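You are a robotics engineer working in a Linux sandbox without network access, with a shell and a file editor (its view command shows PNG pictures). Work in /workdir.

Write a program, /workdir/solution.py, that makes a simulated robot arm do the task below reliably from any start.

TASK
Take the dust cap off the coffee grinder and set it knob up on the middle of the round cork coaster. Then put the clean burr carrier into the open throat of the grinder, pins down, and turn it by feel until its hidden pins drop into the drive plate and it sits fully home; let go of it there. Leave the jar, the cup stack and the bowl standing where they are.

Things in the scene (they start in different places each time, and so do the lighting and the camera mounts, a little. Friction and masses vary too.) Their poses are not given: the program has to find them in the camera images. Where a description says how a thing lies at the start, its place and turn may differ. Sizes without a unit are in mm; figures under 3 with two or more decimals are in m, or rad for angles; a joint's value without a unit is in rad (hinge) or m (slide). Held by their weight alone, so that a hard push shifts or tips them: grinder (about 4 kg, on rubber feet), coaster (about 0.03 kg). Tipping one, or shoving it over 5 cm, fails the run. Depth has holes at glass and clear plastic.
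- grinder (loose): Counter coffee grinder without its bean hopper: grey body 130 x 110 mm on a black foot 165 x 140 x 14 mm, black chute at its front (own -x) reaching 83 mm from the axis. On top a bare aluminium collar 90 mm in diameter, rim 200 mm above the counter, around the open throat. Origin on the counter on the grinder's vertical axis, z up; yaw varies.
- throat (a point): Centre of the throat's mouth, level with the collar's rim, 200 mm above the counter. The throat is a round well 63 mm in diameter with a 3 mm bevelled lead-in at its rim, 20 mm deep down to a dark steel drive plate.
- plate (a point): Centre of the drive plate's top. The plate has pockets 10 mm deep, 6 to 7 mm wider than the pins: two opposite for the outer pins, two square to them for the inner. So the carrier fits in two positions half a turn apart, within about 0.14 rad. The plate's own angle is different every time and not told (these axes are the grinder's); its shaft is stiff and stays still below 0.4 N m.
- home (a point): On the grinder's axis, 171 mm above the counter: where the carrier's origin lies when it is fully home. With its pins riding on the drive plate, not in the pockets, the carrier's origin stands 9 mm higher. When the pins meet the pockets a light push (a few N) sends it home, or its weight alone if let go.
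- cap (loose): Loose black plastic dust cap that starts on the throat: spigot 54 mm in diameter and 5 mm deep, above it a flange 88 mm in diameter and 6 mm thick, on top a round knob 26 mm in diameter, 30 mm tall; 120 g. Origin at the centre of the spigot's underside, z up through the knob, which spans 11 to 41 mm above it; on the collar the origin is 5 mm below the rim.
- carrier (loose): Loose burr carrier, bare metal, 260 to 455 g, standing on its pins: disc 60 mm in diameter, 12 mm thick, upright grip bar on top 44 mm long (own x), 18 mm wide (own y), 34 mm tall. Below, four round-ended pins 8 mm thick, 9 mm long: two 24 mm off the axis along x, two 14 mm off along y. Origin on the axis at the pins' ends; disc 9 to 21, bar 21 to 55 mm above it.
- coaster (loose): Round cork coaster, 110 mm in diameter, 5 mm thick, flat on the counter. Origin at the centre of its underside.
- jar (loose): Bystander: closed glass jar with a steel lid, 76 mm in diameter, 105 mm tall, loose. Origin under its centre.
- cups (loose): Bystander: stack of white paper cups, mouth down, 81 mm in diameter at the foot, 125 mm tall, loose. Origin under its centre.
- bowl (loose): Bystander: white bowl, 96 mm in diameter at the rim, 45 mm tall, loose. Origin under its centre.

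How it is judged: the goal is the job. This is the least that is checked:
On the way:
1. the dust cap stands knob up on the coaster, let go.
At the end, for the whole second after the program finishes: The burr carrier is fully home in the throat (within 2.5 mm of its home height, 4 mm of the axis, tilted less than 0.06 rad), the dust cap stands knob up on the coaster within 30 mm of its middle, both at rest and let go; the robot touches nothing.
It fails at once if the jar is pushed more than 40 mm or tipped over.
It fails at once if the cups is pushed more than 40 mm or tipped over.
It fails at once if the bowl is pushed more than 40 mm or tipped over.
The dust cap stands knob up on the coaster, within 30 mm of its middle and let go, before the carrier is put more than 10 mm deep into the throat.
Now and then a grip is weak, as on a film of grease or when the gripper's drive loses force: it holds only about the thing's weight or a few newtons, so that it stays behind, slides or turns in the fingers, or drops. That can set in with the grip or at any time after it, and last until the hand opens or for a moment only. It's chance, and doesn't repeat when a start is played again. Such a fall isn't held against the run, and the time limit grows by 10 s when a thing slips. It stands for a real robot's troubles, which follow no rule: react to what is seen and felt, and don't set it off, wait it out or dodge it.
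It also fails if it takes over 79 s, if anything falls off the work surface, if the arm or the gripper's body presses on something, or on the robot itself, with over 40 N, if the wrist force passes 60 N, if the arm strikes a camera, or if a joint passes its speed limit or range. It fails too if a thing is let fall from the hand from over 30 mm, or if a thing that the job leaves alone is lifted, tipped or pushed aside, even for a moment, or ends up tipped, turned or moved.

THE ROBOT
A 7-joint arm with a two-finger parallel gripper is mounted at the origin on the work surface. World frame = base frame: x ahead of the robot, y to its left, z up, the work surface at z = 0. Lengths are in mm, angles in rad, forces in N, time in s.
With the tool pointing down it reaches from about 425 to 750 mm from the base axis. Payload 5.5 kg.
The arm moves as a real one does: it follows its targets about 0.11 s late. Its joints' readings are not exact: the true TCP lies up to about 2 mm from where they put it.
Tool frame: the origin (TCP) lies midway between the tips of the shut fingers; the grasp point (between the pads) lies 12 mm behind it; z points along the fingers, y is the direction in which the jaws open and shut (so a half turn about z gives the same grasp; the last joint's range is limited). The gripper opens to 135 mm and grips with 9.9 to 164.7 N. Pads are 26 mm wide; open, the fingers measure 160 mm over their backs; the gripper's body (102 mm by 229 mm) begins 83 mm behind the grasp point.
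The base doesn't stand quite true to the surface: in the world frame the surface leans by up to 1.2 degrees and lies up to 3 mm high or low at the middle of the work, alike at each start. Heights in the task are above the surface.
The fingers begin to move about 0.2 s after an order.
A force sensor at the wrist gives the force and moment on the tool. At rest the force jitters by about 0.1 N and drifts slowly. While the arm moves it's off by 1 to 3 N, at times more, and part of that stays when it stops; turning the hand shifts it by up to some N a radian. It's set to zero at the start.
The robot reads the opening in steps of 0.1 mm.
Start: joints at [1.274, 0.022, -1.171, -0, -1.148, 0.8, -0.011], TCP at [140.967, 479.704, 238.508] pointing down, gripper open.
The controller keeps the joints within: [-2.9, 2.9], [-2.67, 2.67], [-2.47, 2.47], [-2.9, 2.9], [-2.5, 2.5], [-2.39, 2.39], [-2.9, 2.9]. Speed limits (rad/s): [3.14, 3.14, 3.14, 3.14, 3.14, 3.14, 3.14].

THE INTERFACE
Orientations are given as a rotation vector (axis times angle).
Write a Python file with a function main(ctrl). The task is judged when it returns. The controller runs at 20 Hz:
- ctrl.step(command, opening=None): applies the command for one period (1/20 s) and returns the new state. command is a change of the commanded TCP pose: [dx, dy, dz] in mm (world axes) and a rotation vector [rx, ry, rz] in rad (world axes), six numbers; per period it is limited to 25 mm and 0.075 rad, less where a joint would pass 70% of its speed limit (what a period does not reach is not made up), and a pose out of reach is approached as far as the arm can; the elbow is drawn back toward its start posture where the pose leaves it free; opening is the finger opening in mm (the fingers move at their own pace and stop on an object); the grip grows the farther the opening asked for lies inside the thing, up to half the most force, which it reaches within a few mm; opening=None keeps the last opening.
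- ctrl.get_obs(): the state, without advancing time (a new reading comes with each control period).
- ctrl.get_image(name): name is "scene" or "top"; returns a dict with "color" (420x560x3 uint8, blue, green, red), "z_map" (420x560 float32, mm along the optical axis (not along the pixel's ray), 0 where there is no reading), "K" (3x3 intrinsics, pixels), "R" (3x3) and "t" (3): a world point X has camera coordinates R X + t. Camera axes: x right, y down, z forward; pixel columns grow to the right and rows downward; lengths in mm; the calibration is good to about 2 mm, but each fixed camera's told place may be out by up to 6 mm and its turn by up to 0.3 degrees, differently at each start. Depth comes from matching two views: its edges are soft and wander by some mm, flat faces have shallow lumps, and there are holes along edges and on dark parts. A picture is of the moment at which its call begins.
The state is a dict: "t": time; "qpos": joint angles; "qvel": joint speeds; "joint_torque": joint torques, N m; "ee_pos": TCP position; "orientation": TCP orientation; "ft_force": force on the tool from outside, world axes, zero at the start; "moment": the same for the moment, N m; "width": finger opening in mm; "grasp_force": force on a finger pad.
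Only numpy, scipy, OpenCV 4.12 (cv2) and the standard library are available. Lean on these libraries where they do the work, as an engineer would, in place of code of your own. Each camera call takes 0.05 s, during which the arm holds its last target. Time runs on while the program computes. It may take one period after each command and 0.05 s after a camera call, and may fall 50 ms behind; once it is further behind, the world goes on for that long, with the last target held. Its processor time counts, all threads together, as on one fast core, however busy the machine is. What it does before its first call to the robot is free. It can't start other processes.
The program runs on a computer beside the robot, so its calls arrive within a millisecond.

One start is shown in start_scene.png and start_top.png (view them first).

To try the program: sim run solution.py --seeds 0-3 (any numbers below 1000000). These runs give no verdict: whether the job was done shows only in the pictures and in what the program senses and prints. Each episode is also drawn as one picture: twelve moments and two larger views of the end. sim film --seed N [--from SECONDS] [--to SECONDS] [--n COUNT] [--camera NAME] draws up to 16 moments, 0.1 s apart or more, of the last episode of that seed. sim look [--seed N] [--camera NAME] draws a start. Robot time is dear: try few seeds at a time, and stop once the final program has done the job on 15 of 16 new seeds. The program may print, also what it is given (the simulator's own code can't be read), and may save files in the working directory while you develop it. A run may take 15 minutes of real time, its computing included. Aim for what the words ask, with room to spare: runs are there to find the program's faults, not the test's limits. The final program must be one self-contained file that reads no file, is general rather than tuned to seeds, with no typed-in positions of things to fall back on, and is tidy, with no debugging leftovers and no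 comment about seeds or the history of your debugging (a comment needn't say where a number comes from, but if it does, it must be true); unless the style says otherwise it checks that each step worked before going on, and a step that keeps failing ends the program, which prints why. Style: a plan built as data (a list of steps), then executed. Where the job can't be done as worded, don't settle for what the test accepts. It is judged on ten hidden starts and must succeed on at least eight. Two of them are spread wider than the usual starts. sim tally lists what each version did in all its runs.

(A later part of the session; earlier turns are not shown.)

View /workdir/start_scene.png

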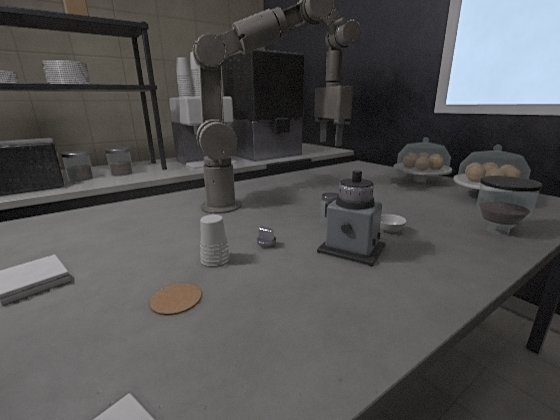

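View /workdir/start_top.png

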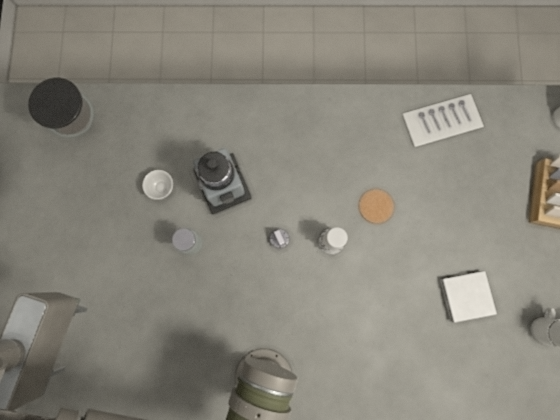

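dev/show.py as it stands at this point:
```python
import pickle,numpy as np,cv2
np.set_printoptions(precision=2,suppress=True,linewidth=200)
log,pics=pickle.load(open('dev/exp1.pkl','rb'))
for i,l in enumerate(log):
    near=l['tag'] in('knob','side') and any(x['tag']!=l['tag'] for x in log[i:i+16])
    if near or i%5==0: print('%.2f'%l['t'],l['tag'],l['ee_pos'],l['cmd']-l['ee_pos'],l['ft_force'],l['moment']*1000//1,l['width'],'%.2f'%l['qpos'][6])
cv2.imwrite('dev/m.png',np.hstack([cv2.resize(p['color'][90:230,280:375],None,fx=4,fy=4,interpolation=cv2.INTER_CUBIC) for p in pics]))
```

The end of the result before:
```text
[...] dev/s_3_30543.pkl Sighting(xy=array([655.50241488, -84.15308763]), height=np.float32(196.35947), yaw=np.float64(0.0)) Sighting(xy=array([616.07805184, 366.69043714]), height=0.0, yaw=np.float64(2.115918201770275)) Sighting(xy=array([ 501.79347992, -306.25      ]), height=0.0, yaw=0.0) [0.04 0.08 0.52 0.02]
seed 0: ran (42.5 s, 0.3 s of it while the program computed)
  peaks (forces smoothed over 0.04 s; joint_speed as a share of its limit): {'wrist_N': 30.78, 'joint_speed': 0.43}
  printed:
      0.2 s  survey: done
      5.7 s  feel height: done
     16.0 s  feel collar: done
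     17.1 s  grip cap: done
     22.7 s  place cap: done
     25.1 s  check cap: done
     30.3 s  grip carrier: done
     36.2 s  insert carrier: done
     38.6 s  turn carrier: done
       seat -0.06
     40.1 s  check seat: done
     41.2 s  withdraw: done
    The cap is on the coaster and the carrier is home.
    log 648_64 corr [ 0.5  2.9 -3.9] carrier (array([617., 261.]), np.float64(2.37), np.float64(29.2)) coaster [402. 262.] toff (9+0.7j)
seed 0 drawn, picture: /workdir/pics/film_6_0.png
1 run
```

View /workdir/pics/film_6_0.png

```bash
cd /workdir; cat > dev/show.py <<'E'
import pickle,numpy as np,sys
np.set_printoptions(precision=1,suppress=True,linewidth=200,floatmode='fixed')
L=pickle.load(open('dev/r_%s.pkl'%sys.argv[1],'rb'));a,b=map(float,sys.argv[2:4]);k=int(sys.argv[4]) if len(sys.argv)>4 else 1
for l in L['log'][::k]:
    if a<=l['t']<=b: print('%.2f'%l['t'],l['fn'][:6],l['ee_pos']-L['throat']*[1,1,0],l['cmd']-l['ee_pos'],'F',l['ft_force']-(l['zero'] if l['zero'] is not None else 0),'Mz %.2f w %.1f g %.0f q7 %.2f'%(l['moment'][2],l['width'],l['grasp_force'],l['qpos'][6]))
E
cat > dev/peaks.py <<'E'
import pickle,numpy as np,sys,itertools
for n in sys.argv[1:]:
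    L=pickle.load(open('dev/r_%s.pkl'%n,'rb'));out=[]
    for i,l in enumerate(L['log'][5:-8],5):
        if l['fn']=='touch' and L['log'][i+1]['fn']!='touch':
            f=[np.linalg.norm(x['ft_force']-l['zero']) for x in L['log'][i-1:i+4]];out.append('%.1f:%s=%.0f'%(l['t'],l['up'][:9],max(f)))
    print(n,' '.join(out))
E
python3 dev/peaks.py 648_64; python3 dev/show.py 648_64 33.5 40.3
```

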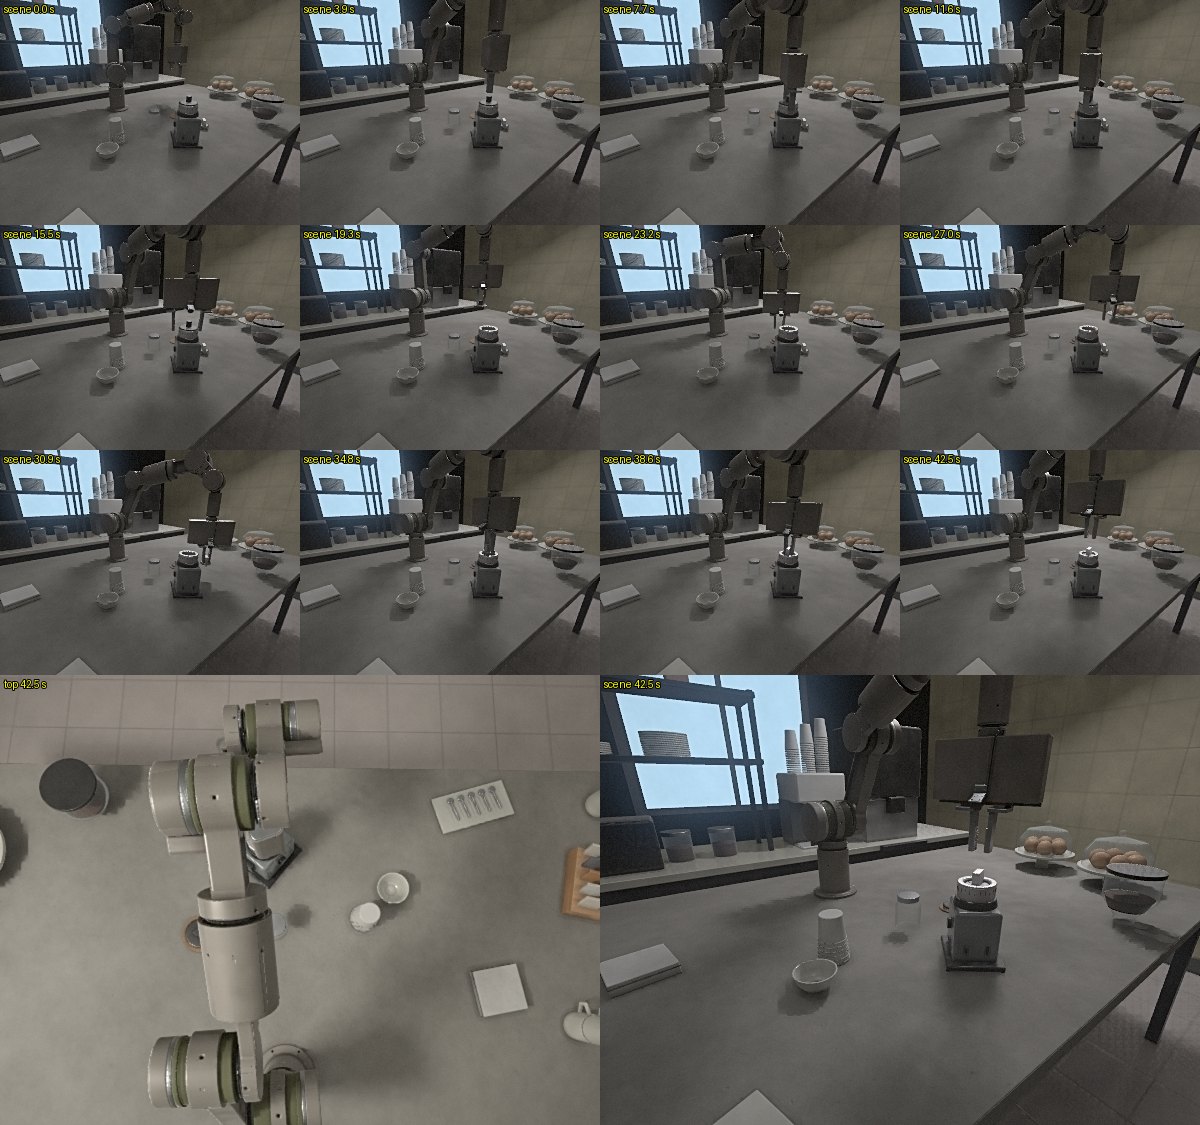

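```text
648_64 5.7:feel_heig=9 9.9:feel_coll=5 10.9:feel_coll=4 14.9:feel_coll=2 15.8:feel_coll=3 22.2:place_cap=13 29.8:reach_dow=8 34.2:insert_ca=1 40.1:feel_seat=15
33.50 touch [ -0.0  -0.5 254.0] [-0.1  0.3 -3.9] F [ 0.3  0.0 -0.4] Mz 0.14 w 17.8 g 82 q7 1.81
33.55 touch [ -0.1  -0.1 252.3] [-0.1 -0.1 -3.9] F [ 0.2 -0.2 -0.7] Mz 0.15 w 17.8 g 82 q7 1.81
33.60 touch [ -0.1   0.2 250.5] [-0.1 -0.4 -3.9] F [ 0.8 -0.3 -0.7] Mz 0.16 w 17.8 g 82 q7 1.81
33.65 touch [ -0.1   0.2 248.8] [-0.1 -0.4 -3.9] F [ 0.9 -0.1 -0.5] Mz 0.16 w 17.8 g 82 q7 1.81
33.70 touch [ -0.1   0.2 247.0] [-0.1 -0.4 -3.9] F [ 0.7  0.1 -0.2] Mz 0.16 w 17.8 g 82 q7 1.81
33.75 touch [ -0.0   0.2 245.3] [-0.1 -0.4 -3.9] F [ 0.6 -0.2 -0.9] Mz 0.16 w 17.8 g 82 q7 1.81
33.80 touch [ -0.0   0.2 243.5] [-0.1 -0.4 -3.9] F [ 1.0 -0.3 -0.1] Mz 0.15 w 17.8 g 82 q7 1.81
33.85 touch [ -0.0   0.3 241.8] [-0.1 -0.4 -3.9] F [ 0.7 -0.7  0.0] Mz 0.16 w 17.8 g 82 q7 1.81
33.90 touch [ -0.0   0.3 240.0] [-0.1 -0.4 -3.9] F [ 0.6 -0.7  0.1] Mz 0.16 w 17.8 g 82 q7 1.81
33.95 touch [ -0.0   0.3 238.3] [-0.1 -0.4 -3.9] F [ 0.3 -0.5 -0.0] Mz 0.16 w 17.8 g 82 q7 1.81
34.00 touch [  0.0   0.3 236.5] [-0.1 -0.4 -3.9] F [ 0.7 -0.6 -0.1] Mz 0.16 w 17.8 g 82 q7 1.81
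34.05 touch [  0.0   0.3 234.8] [-0.1 -0.4 -3.9] F [ 0.5 -0.1 -0.4] Mz 0.16 w 17.8 g 82 q7 1.81
34.10 touch [  0.0   0.3 233.0] [-0.1 -0.4 -3.9] F [ 0.4 -0.2 -0.2] Mz 0.16 w 17.8 g 82 q7 1.81
34.15 touch [  0.0   0.3 231.3] [-0.1 -0.4 -3.9] F [ 0.8 -0.1 -0.2] Mz 0.15 w 17.8 g 82 q7 1.81
34.20 touch [  0.0   0.3 229.5] [-0.1 -0.4 -3.9] F [ 0.5 -0.2 -0.8] Mz 0.15 w 17.8 g 82 q7 1.81
34.25 touch [  0.0   0.3 227.8] [-0.1 -0.4 -3.9] F [ 0.2 -0.6 -0.3] Mz 0.15 w 17.8 g 82 q7 1.81
34.30 yield_ [  0.0   0.3 226.1] [-0.1 -0.4 -2.9] F [ 0.4 -0.1 -0.9] Mz 0.15 w 17.8 g 82 q7 1.81
34.35 yield_ [  0.0   0.3 224.6] [-0.1 -0.4 -2.2] F [ 1.1 -0.3 -0.9] Mz 0.14 w 17.8 g 82 q7 1.81
34.40 yield_ [  0.0   0.3 223.6] [-0.1 -0.4 -1.9] F [ 0.7 -0.4 -0.9] Mz 0.15 w 17.8 g 82 q7 1.81
34.45 yield_ [  0.0   0.3 222.9] [-0.1 -0.4 -1.8] F [ 0.4 -0.5 -0.5] Mz 0.16 w 17.8 g 82 q7 1.81
34.50 yield_ [  0.1   0.3 222.3] [-0.1 -0.4 -1.9] F [ 0.6 -0.3 -0.0] Mz 0.15 w 17.8 g 82 q7 1.81
34.55 yield_ [  0.1   0.3 221.6] [-0.1 -0.4 -1.9] F [ 0.2 -0.2  0.1] Mz 0.15 w 17.8 g 82 q7 1.81
34.60 yield_ [  0.1   0.3 220.9] [-0.1 -0.4 -1.9] F [ 0.4 -0.3 -0.1] Mz 0.15 w 17.8 g 82 q7 1.81
34.65 yield_ [  0.1   0.3 220.2] [-0.1 -0.4 -1.9] F [ 0.5 -0.0  0.1] Mz 0.15 w 17.8 g 82 q7 1.81
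34.70 yield_ [  0.1   0.3 219.5] [-0.1 -0.4 -1.9] F [0.3 0.1 0.1] Mz 0.16 w 17.8 g 82 q7 1.81
34.75 yield_ [  0.1   0.3 218.8] [-0.1 -0.4 -1.9] F [0.6 0.0 0.1] Mz 0.15 w 17.8 g 82 q7 1.81
34.80 yield_ [  0.1   0.3 218.1] [-0.1 -0.4 -1.9] F [ 0.4  0.0 -0.3] Mz 0.15 w 17.8 g 82 q7 1.81
34.85 yield_ [  0.1   0.3 217.4] [-0.1 -0.4 -1.9] F [ 0.5  0.1 -0.3] Mz 0.16 w 17.8 g 82 q7 1.81
34.90 yield_ [  0.1   0.3 216.7] [-0.1 -0.4 -1.9] F [ 0.1 -0.1 -0.4] Mz 0.16 w 17.8 g 82 q7 1.81
34.95 yield_ [  0.1   0.3 216.0] [-0.1 -0.4 -1.9] F [ 0.7 -0.3 -0.5] Mz 0.16 w 17.8 g 82 q7 1.81
35.00 yield_ [  0.1   0.3 215.3] [-0.1 -0.4 -1.9] F [ 0.5 -0.1 -0.8] Mz 0.15 w 17.8 g 82 q7 1.81
35.05 yield_ [  0.1   0.3 214.6] [-0.1 -0.3 -1.9] F [ 0.5 -0.1 -0.7] Mz 0.16 w 17.8 g 82 q7 1.81
35.10 yield_ [  0.1   0.3 213.9] [-0.1 -0.3 -1.9] F [ 0.9 -0.1 -0.4] Mz 0.14 w 17.8 g 82 q7 1.81
35.15 yield_ [  0.1   0.3 213.2] [-0.1 -0.3 -1.9] F [ 0.7 -0.4 -0.8] Mz 0.16 w 17.8 g 82 q7 1.81
35.20 yield_ [  0.1   0.3 212.5] [-0.1 -0.3 -1.9] F [ 0.2  0.1 -0.6] Mz 0.15 w 17.8 g 82 q7 1.81
35.25 yield_ [  0.1   0.3 211.8] [-0.1 -0.3 -1.9] F [ 0.1 -0.3 -0.1] Mz 0.15 w 17.8 g 82 q7 1.81
35.30 yield_ [  0.1   0.3 211.1] [-0.1 -0.3 -1.9] F [-0.2 -0.2 -0.2] Mz 0.15 w 17.8 g 82 q7 1.81
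35.35 yield_ [  0.1   0.3 210.4] [-0.1 -0.3 -1.9] F [ 0.4 -0.2 -0.0] Mz 0.16 w 17.8 g 82 q7 1.81
35.40 yield_ [  0.1   0.3 209.6] [-0.1 -0.3 -1.9] F [ 0.4 -0.4 -0.7] Mz 0.16 w 17.8 g 82 q7 1.81
35.45 yield_ [  0.1   0.3 209.0] [-0.1 -0.3 -1.9] F [ 0.1 -0.4 -0.5] Mz 0.15 w 17.8 g 82 q7 1.81
35.50 yield_ [  0.1   0.3 208.3] [-0.1 -0.3 -1.9] F [ 0.3 -0.5 -0.2] Mz 0.16 w 17.8 g 82 q7 1.81
35.55 yield_ [  0.1   0.3 207.6] [-0.1 -0.3 -1.9] F [ 0.3 -0.5 -0.3] Mz 0.16 w 17.8 g 82 q7 1.81
35.60 yield_ [  0.1   0.3 206.9] [-0.1 -0.3 -1.9] F [ 0.1 -0.4 -0.4] Mz 0.15 w 17.8 g 82 q7 1.81
35.65 yield_ [  0.1   0.3 206.2] [-0.1 -0.3 -1.9] F [ 0.4 -0.3 -0.6] Mz 0.16 w 17.8 g 82 q7 1.81
35.70 yield_ [  0.1   0.3 205.5] [-0.1 -0.3 -1.9] F [ 0.1 -0.3 -0.5] Mz 0.15 w 17.8 g 82 q7 1.81
35.75 yield_ [  0.1   0.3 204.8] [-0.1 -0.3 -1.9] F [-0.0 -0.3  1.5] Mz 0.15 w 17.8 g 82 q7 1.81
35.80 yield_ [  0.2   0.3 204.5] [-0.2 -0.3 -1.8] F [-1.4 -0.5  8.1] Mz 0.16 w 17.8 g 84 q7 1.81
35.85 yield_ [  0.2   0.3 204.5] [-0.2 -0.3 -1.6] F [-1.8 -0.5  9.3] Mz 0.16 w 17.8 g 84 q7 1.81
35.90 yield_ [  0.2   0.3 204.5] [-0.2 -0.3 -1.5] F [-1.9 -0.5  9.2] Mz 0.17 w 17.8 g 84 q7 1.81
35.95 yield_ [  0.2   0.3 204.5] [-0.3 -0.3 -1.4] F [-1.6 -0.4  8.6] Mz 0.16 w 17.8 g 84 q7 1.81
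36.00 yield_ [  0.2   0.3 204.5] [-0.3 -0.3 -1.3] F [-1.4 -0.5  8.6] Mz 0.16 w 17.8 g 84 q7 1.81
36.05 yield_ [  0.2   0.3 204.5] [-0.3 -0.4 -1.2] F [-1.1 -0.6  8.4] Mz 0.16 w 17.8 g 84 q7 1.81
36.10 yield_ [  0.2   0.3 204.5] [-0.3 -0.4 -1.1] F [-0.9 -0.5  8.8] Mz 0.17 w 17.8 g 84 q7 1.81
36.15 yield_ [  0.1   0.3 204.5] [-0.3 -0.4 -1.0] F [-0.8 -0.5  9.0] Mz 0.15 w 17.8 g 84 q7 1.81
36.20 yield_ [  0.1   0.3 204.5] [-0.3 -0.4 -0.8] F [-0.3 -0.6  9.1] Mz 0.16 w 17.8 g 84 q7 1.81
36.25 yield_ [  0.1   0.3 204.5] [-0.3 -0.4 -0.7] F [ 0.0 -0.4  9.2] Mz 0.15 w 17.8 g 84 q7 1.81
36.30 yield_ [  0.1   0.3 204.5] [-0.2 -0.4 -0.6] F [ 0.2 -0.3  9.1] Mz 0.16 w 17.8 g 84 q7 1.81
36.35 yield_ [  0.1   0.3 204.5] [-0.2 -0.4 -0.5] F [ 0.3 -0.6  9.3] Mz 0.16 w 17.8 g 84 q7 1.81
36.40 yield_ [  0.1   0.3 204.5] [-0.2 -0.4 -0.3] F [ 0.6 -0.1  8.9] Mz 0.11 w 17.8 g 84 q7 1.80
36.45 yield_ [  0.0   0.3 204.5] [-0.2 -0.4 -0.2] F [ 0.5 -0.5  8.8] Mz 0.12 w 17.8 g 84 q7 1.79
36.50 yield_ [ -0.0   0.3 204.5] [-0.1 -0.3 -0.1] F [ 1.3 -0.3  8.6] Mz 0.12 w 17.8 g 84 q7 1.76
36.55 yield_ [ -0.1   0.3 204.5] [-0.0 -0.3  0.1] F [ 2.1 -0.3  8.9] Mz 0.10 w 17.8 g 84 q7 1.74
36.60 yield_ [ -0.2   0.3 204.4] [ 0.0 -0.3  0.2] F [1.8 0.7 8.4] Mz 0.13 w 17.8 g 84 q7 1.71
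36.65 yield_ [ -0.2   0.3 204.4] [ 0.1 -0.3  0.3] F [1.6 0.1 8.2] Mz 0.12 w 17.8 g 84 q7 1.67
36.70 yield_ [ -0.2   0.3 204.4] [ 0.1 -0.3  0.4] F [2.1 0.2 9.2] Mz 0.11 w 17.8 g 84 q7 1.64
36.75 yield_ [ -0.3   0.3 204.4] [ 0.2 -0.3  0.5] F [ 2.5 -0.2  8.3] Mz 0.10 w 17.8 g 84 q7 1.61
36.80 yield_ [ -0.3   0.3 204.4] [ 0.2 -0.3  0.6] F [ 3.4 -0.3  8.8] Mz 0.11 w 17.8 g 84 q7 1.58
36.85 yield_ [ -0.3   0.3 204.4] [ 0.3 -0.3  0.8] F [ 3.5 -0.4  9.0] Mz 0.11 w 17.8 g 84 q7 1.55
36.90 yield_ [ -0.4   0.3 204.4] [ 0.3 -0.3  0.9] F [ 4.2 -0.3  8.1] Mz 0.12 w 17.8 g 84 q7 1.51
36.95 yield_ [ -0.5   0.2 204.4] [ 0.5 -0.3  1.0] F [4.2 0.0 6.8] Mz 0.12 w 17.8 g 83 q7 1.48
37.00 yield_ [ -0.6   0.2 204.3] [ 0.6 -0.3  1.1] F [ 5.0 -0.3  4.9] Mz 0.14 w 17.8 g 83 q7 1.45
37.05 yield_ [ -0.7   0.2 204.3] [ 0.7 -0.3  1.2] F [ 4.9 -0.7  2.4] Mz 0.16 w 17.8 g 83 q7 1.41
37.10 yield_ [ -0.8   0.2 204.2] [ 0.8 -0.3  1.1] F [ 5.4 -0.1  1.1] Mz 0.14 w 17.8 g 82 q7 1.38
37.15 yield_ [ -0.8   0.2 204.2] [ 0.9 -0.3  1.0] F [5.5 0.2 0.1] Mz 0.14 w 17.8 g 82 q7 1.35
37.20 yield_ [ -0.8   0.2 204.2] [ 0.9 -0.3  0.5] F [ 7.0 -0.8 -0.3] Mz 0.15 w 17.8 g 82 q7 1.32
37.25 yield_ [ -0.8   0.2 204.2] [ 1.0 -0.4  0.0] F [ 7.4 -0.3 -0.2] Mz 0.15 w 17.8 g 82 q7 1.30
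37.30 yield_ [ -0.8   0.2 204.2] [ 1.1 -0.4 -0.5] F [ 7.4 -0.2 -0.3] Mz 0.13 w 17.8 g 82 q7 1.29
37.35 yield_ [ -0.5   0.3 204.2] [ 0.8 -0.5 -1.0] F [ 5.3  0.3 -0.3] Mz 0.16 w 17.8 g 82 q7 1.29
37.40 yield_ [ -0.3   0.3 204.2] [ 0.6 -0.5 -1.4] F [ 5.3  0.5 -0.2] Mz 0.15 w 17.8 g 82 q7 1.28
37.45 yield_ [ -0.3   0.3 204.1] [ 0.6 -0.5 -1.9] F [ 5.1  0.4 -0.5] Mz 0.15 w 17.8 g 82 q7 1.28
37.50 yield_ [  0.0   0.3 204.1] [ 0.3 -0.5 -2.3] F [ 5.3  0.2 -0.4] Mz 0.17 w 17.8 g 82 q7 1.28
37.55 yield_ [  0.5   0.3 204.1] [-0.1 -0.6 -2.9] F [ 5.2  0.2 -0.6] Mz 0.14 w 17.8 g 82 q7 1.28
37.60 yield_ [  0.8   0.4 204.1] [-0.4 -0.6 -3.3] F [ 4.0 -0.1 -0.7] Mz 0.17 w 17.8 g 82 q7 1.28
37.65 yield_ [  0.9   0.4 204.0] [-0.5 -0.6 -3.8] F [ 3.6 -0.6  0.8] Mz 0.16 w 17.8 g 82 q7 1.28
37.70 yield_ [  0.9   0.4 203.5] [-0.5 -0.6 -3.7] F [ 3.4 -0.8  0.1] Mz 0.15 w 17.8 g 82 q7 1.28
37.75 yield_ [  0.9   0.4 202.7] [-0.6 -0.7 -3.5] F [ 3.5 -1.0  0.8] Mz 0.17 w 17.8 g 82 q7 1.28
37.80 yield_ [  0.7   0.3 201.9] [-0.5 -0.7 -3.2] F [ 2.8 -0.7  1.3] Mz 0.21 w 17.8 g 83 q7 1.28
37.85 yield_ [  0.5   0.3 201.0] [-0.3 -0.7 -2.4] F [ 2.6 -0.9  0.9] Mz 0.21 w 17.8 g 83 q7 1.28
37.90 yield_ [  0.3   0.3 200.4] [-0.2 -0.7 -2.2] F [ 2.3 -0.9  1.0] Mz 0.23 w 17.8 g 82 q7 1.28
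37.95 yield_ [  0.2   0.3 199.7] [-0.1 -0.8 -1.7] F [ 3.0 -0.3  0.3] Mz 0.20 w 17.8 g 82 q7 1.28
38.00 yield_ [  0.2   0.3 199.1] [-0.1 -0.8 -1.8] F [ 3.0 -0.2  0.0] Mz 0.21 w 17.8 g 82 q7 1.28
38.05 yield_ [  0.1   0.3 198.4] [-0.1 -0.8 -1.8] F [ 2.7 -0.4  0.1] Mz 0.20 w 17.8 g 82 q7 1.28
38.10 yield_ [  0.1   0.3 197.6] [-0.1 -0.9 -1.7] F [ 3.1 -0.4  0.6] Mz 0.20 w 17.8 g 82 q7 1.28
38.15 yield_ [  0.1   0.3 196.7] [-0.2 -0.9 -1.5] F [ 3.2 -0.5 -0.0] Mz 0.19 w 17.8 g 82 q7 1.28
38.20 yield_ [  0.1   0.3 195.9] [-0.2 -0.9 -1.3] F [ 1.5 -1.2 14.2] Mz 0.20 w 17.8 g 85 q7 1.28
38.25 yield_ [  0.2   0.3 195.8] [-0.4 -1.0 -1.0] F [-0.1 -0.8 21.2] Mz 0.23 w 17.8 g 87 q7 1.28
38.30 yield_ [  0.2   0.3 195.8] [-0.5 -1.1 -0.5] F [-0.5 -0.7 22.6] Mz 0.21 w 17.8 g 87 q7 1.28
38.35 yield_ [  0.2   0.3 195.8] [-0.7 -1.1  0.0] F [-0.5 -0.7 22.7] Mz 0.22 w 17.8 g 87 q7 1.28
38.40 yield_ [  0.2   0.3 195.8] [-0.9 -1.2  0.6] F [ 1.1 -0.8 23.0] Mz 0.21 w 17.8 g 87 q7 1.28
38.45 yield_ [  0.1   0.3 195.8] [-0.9 -1.2  1.0] F [ 4.1 -0.5 13.5] Mz 0.21 w 17.8 g 85 q7 1.28
38.50 yield_ [  0.1   0.3 195.8] [-0.9 -1.2  1.3] F [ 5.4 -0.6 12.4] Mz 0.20 w 17.8 g 85 q7 1.28
38.55 yield_ [  0.0   0.3 195.9] [-0.9 -1.3  1.5] F [ 5.6 -0.4 12.5] Mz 0.20 w 17.8 g 85 q7 1.28
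38.60 yield_ [  0.0   0.3 195.8] [-0.9 -1.3  1.7] F [ 5.7 -0.4 12.5] Mz 0.20 w 17.8 g 85 q7 1.28
38.65 feel_s [  0.0   0.3 195.8] [-0.9 -1.3  2.7] F [ 5.9 -0.4 12.5] Mz 0.20 w 17.8 g 85 q7 1.28
38.70 set_fi [  0.0   0.3 195.8] [-0.9 -1.3  2.7] F [ 5.9 -0.6 12.6] Mz 0.21 w 17.8 g 85 q7 1.28
38.75 set_fi [  0.0   0.3 195.8] [-0.9 -1.3  2.7] F [ 6.1 -0.4 12.5] Mz 0.20 w 17.8 g 85 q7 1.28
38.80 set_fi [  0.0   0.3 195.8] [-0.9 -1.3  2.7] F [ 6.2 -0.5 12.7] Mz 0.20 w 17.8 g 85 q7 1.28
38.85 set_fi [  0.0   0.3 195.8] [-0.9 -1.3  2.7] F [ 6.3 -0.5 12.5] Mz 0.19 w 17.8 g 85 q7 1.28
38.90 set_fi [ -0.5   0.2 195.8] [-0.3 -1.2  2.8] F [-0.4 -2.6 20.8] Mz 0.23 w 21.1 g 9 q7 1.28
38.95 set_fi [ -1.0   0.1 195.7] [ 0.2 -1.1  2.9] F [-3.3 -4.0 28.0] Mz 0.23 w 22.9 g 13 q7 1.28
39.00 set_fi [ -1.2   0.1 195.7] [ 0.4 -1.1  2.9] F [-4.8 -4.5 30.2] Mz 0.24 w 23.4 g 14 q7 1.28
39.05 move [ -1.3   0.1 195.7] [ 0.6 -0.9  3.1] F [-4.8 -4.6 31.1] Mz 0.26 w 23.6 g 14 q7 1.28
39.10 move [ -1.3   0.1 195.7] [ 1.1 -0.3  3.6] F [-5.3 -4.6 31.0] Mz 0.26 w 23.7 g 14 q7 1.28
39.15 move [ -1.1   0.2 195.8] [ 1.1 -0.1  3.7] F [-2.9 -1.7 15.1] Mz 0.29 w 23.8 g 6 q7 1.28
39.20 tare [ -0.9   0.2 196.0] [ 0.9 -0.2  3.6] F [3.6 0.8 4.0] Mz 0.18 w 23.8 g 1 q7 1.28
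39.25 tare [ -0.8   0.2 196.0] [ 0.8 -0.2  3.5] F [5.2 1.0 2.0] Mz 0.15 w 24.0 g 0 q7 1.28
39.30 tare [ -0.5   0.3 196.5] [ 0.5 -0.3  3.1] F [4.9 0.9 2.1] Mz 0.16 w 24.0 g 0 q7 1.28
39.35 tare [  0.0   0.3 197.2] [ 0.0 -0.3  2.4] F [4.8 1.3 2.3] Mz 0.16 w 24.0 g 0 q7 1.28
39.40 touch [  0.5   0.4 197.9] [-0.5 -0.3  1.2] F [ 0.6 -0.1  0.2] Mz 0.16 w 24.0 g 0 q7 1.28
39.45 touch [  0.8   0.4 198.3] [-0.8 -0.4  0.3] F [ 0.4 -0.2  0.2] Mz 0.16 w 24.0 g 0 q7 1.28
39.50 touch [  0.9   0.4 198.4] [-0.9 -0.4 -0.3] F [ 0.4 -0.0 -0.0] Mz 0.15 w 24.0 g 0 q7 1.28
39.55 touch [  0.9   0.4 198.4] [-0.9 -0.4 -0.8] F [ 0.5 -0.1 -0.2] Mz 0.16 w 24.0 g 0 q7 1.28
39.60 touch [  0.9   0.4 198.4] [-0.8 -0.4 -1.3] F [ 0.5  0.1 -0.1] Mz 0.17 w 24.0 g 0 q7 1.28
39.65 touch [  0.9   0.4 198.4] [-0.8 -0.4 -1.8] F [ 0.3 -0.0 -0.2] Mz 0.15 w 24.0 g 0 q7 1.28
39.70 touch [  0.9   0.4 198.4] [-0.8 -0.4 -2.3] F [ 0.4 -0.1 -0.1] Mz 0.16 w 24.0 g 0 q7 1.28
39.75 touch [  0.9   0.4 198.4] [-0.8 -0.3 -2.8] F [ 0.5  0.0 -0.2] Mz 0.17 w 24.0 g 0 q7 1.28
39.80 touch [  0.9   0.4 198.4] [-0.8 -0.3 -3.3] F [ 0.3  0.1 -0.3] Mz 0.16 w 24.0 g 0 q7 1.28
39.85 touch [  0.9   0.4 198.4] [-0.8 -0.3 -3.8] F [ 0.5 -0.0 -0.1] Mz 0.16 w 24.0 g 0 q7 1.28
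39.90 touch [  0.8   0.4 198.4] [-0.8 -0.3 -4.3] F [1.4 0.1 0.7] Mz 0.15 w 24.0 g 0 q7 1.28
39.95 touch [  0.3   0.3 197.6] [-0.3 -0.3 -4.1] F [ 0.4  0.1 -0.2] Mz 0.15 w 24.0 g 0 q7 1.28
40.00 touch [ -0.4   0.3 196.6] [ 0.4 -0.2 -3.6] F [ 0.7  0.2 -0.5] Mz 0.16 w 24.0 g 0 q7 1.28
40.05 touch [ -0.9   0.2 195.8] [ 0.9 -0.2 -3.3] F [ 2.7  0.6 14.2] Mz 0.17 w 24.0 g 8 q7 1.28
40.10 touch [ -0.8   0.2 195.8] [ 0.8 -0.2  1.5] F [-0.1  0.2 14.9] Mz 0.17 w 24.0 g 8 q7 1.28
40.15 move [ -0.8   0.3 195.8] [ 0.8 -0.2  1.8] F [-0.0  0.4 14.9] Mz 0.17 w 24.0 g 8 q7 1.28
40.20 move [ -0.8   0.2 195.9] [ 0.8 -0.2  2.9] F [-1.1  0.2  7.7] Mz 0.18 w 24.0 g 4 q7 1.28
40.25 move [ -0.6   0.3 196.1] [ 0.6 -0.3  5.3] F [ 0.4 -0.3 -1.2] Mz 0.16 w 24.0 g 0 q7 1.28
40.30 move [ -0.5   0.3 197.6] [ 0.5 -0.3  8.3] F [ 0.2  0.6 -2.0] Mz 0.15 w 24.0 g 0 q7 1.28
```

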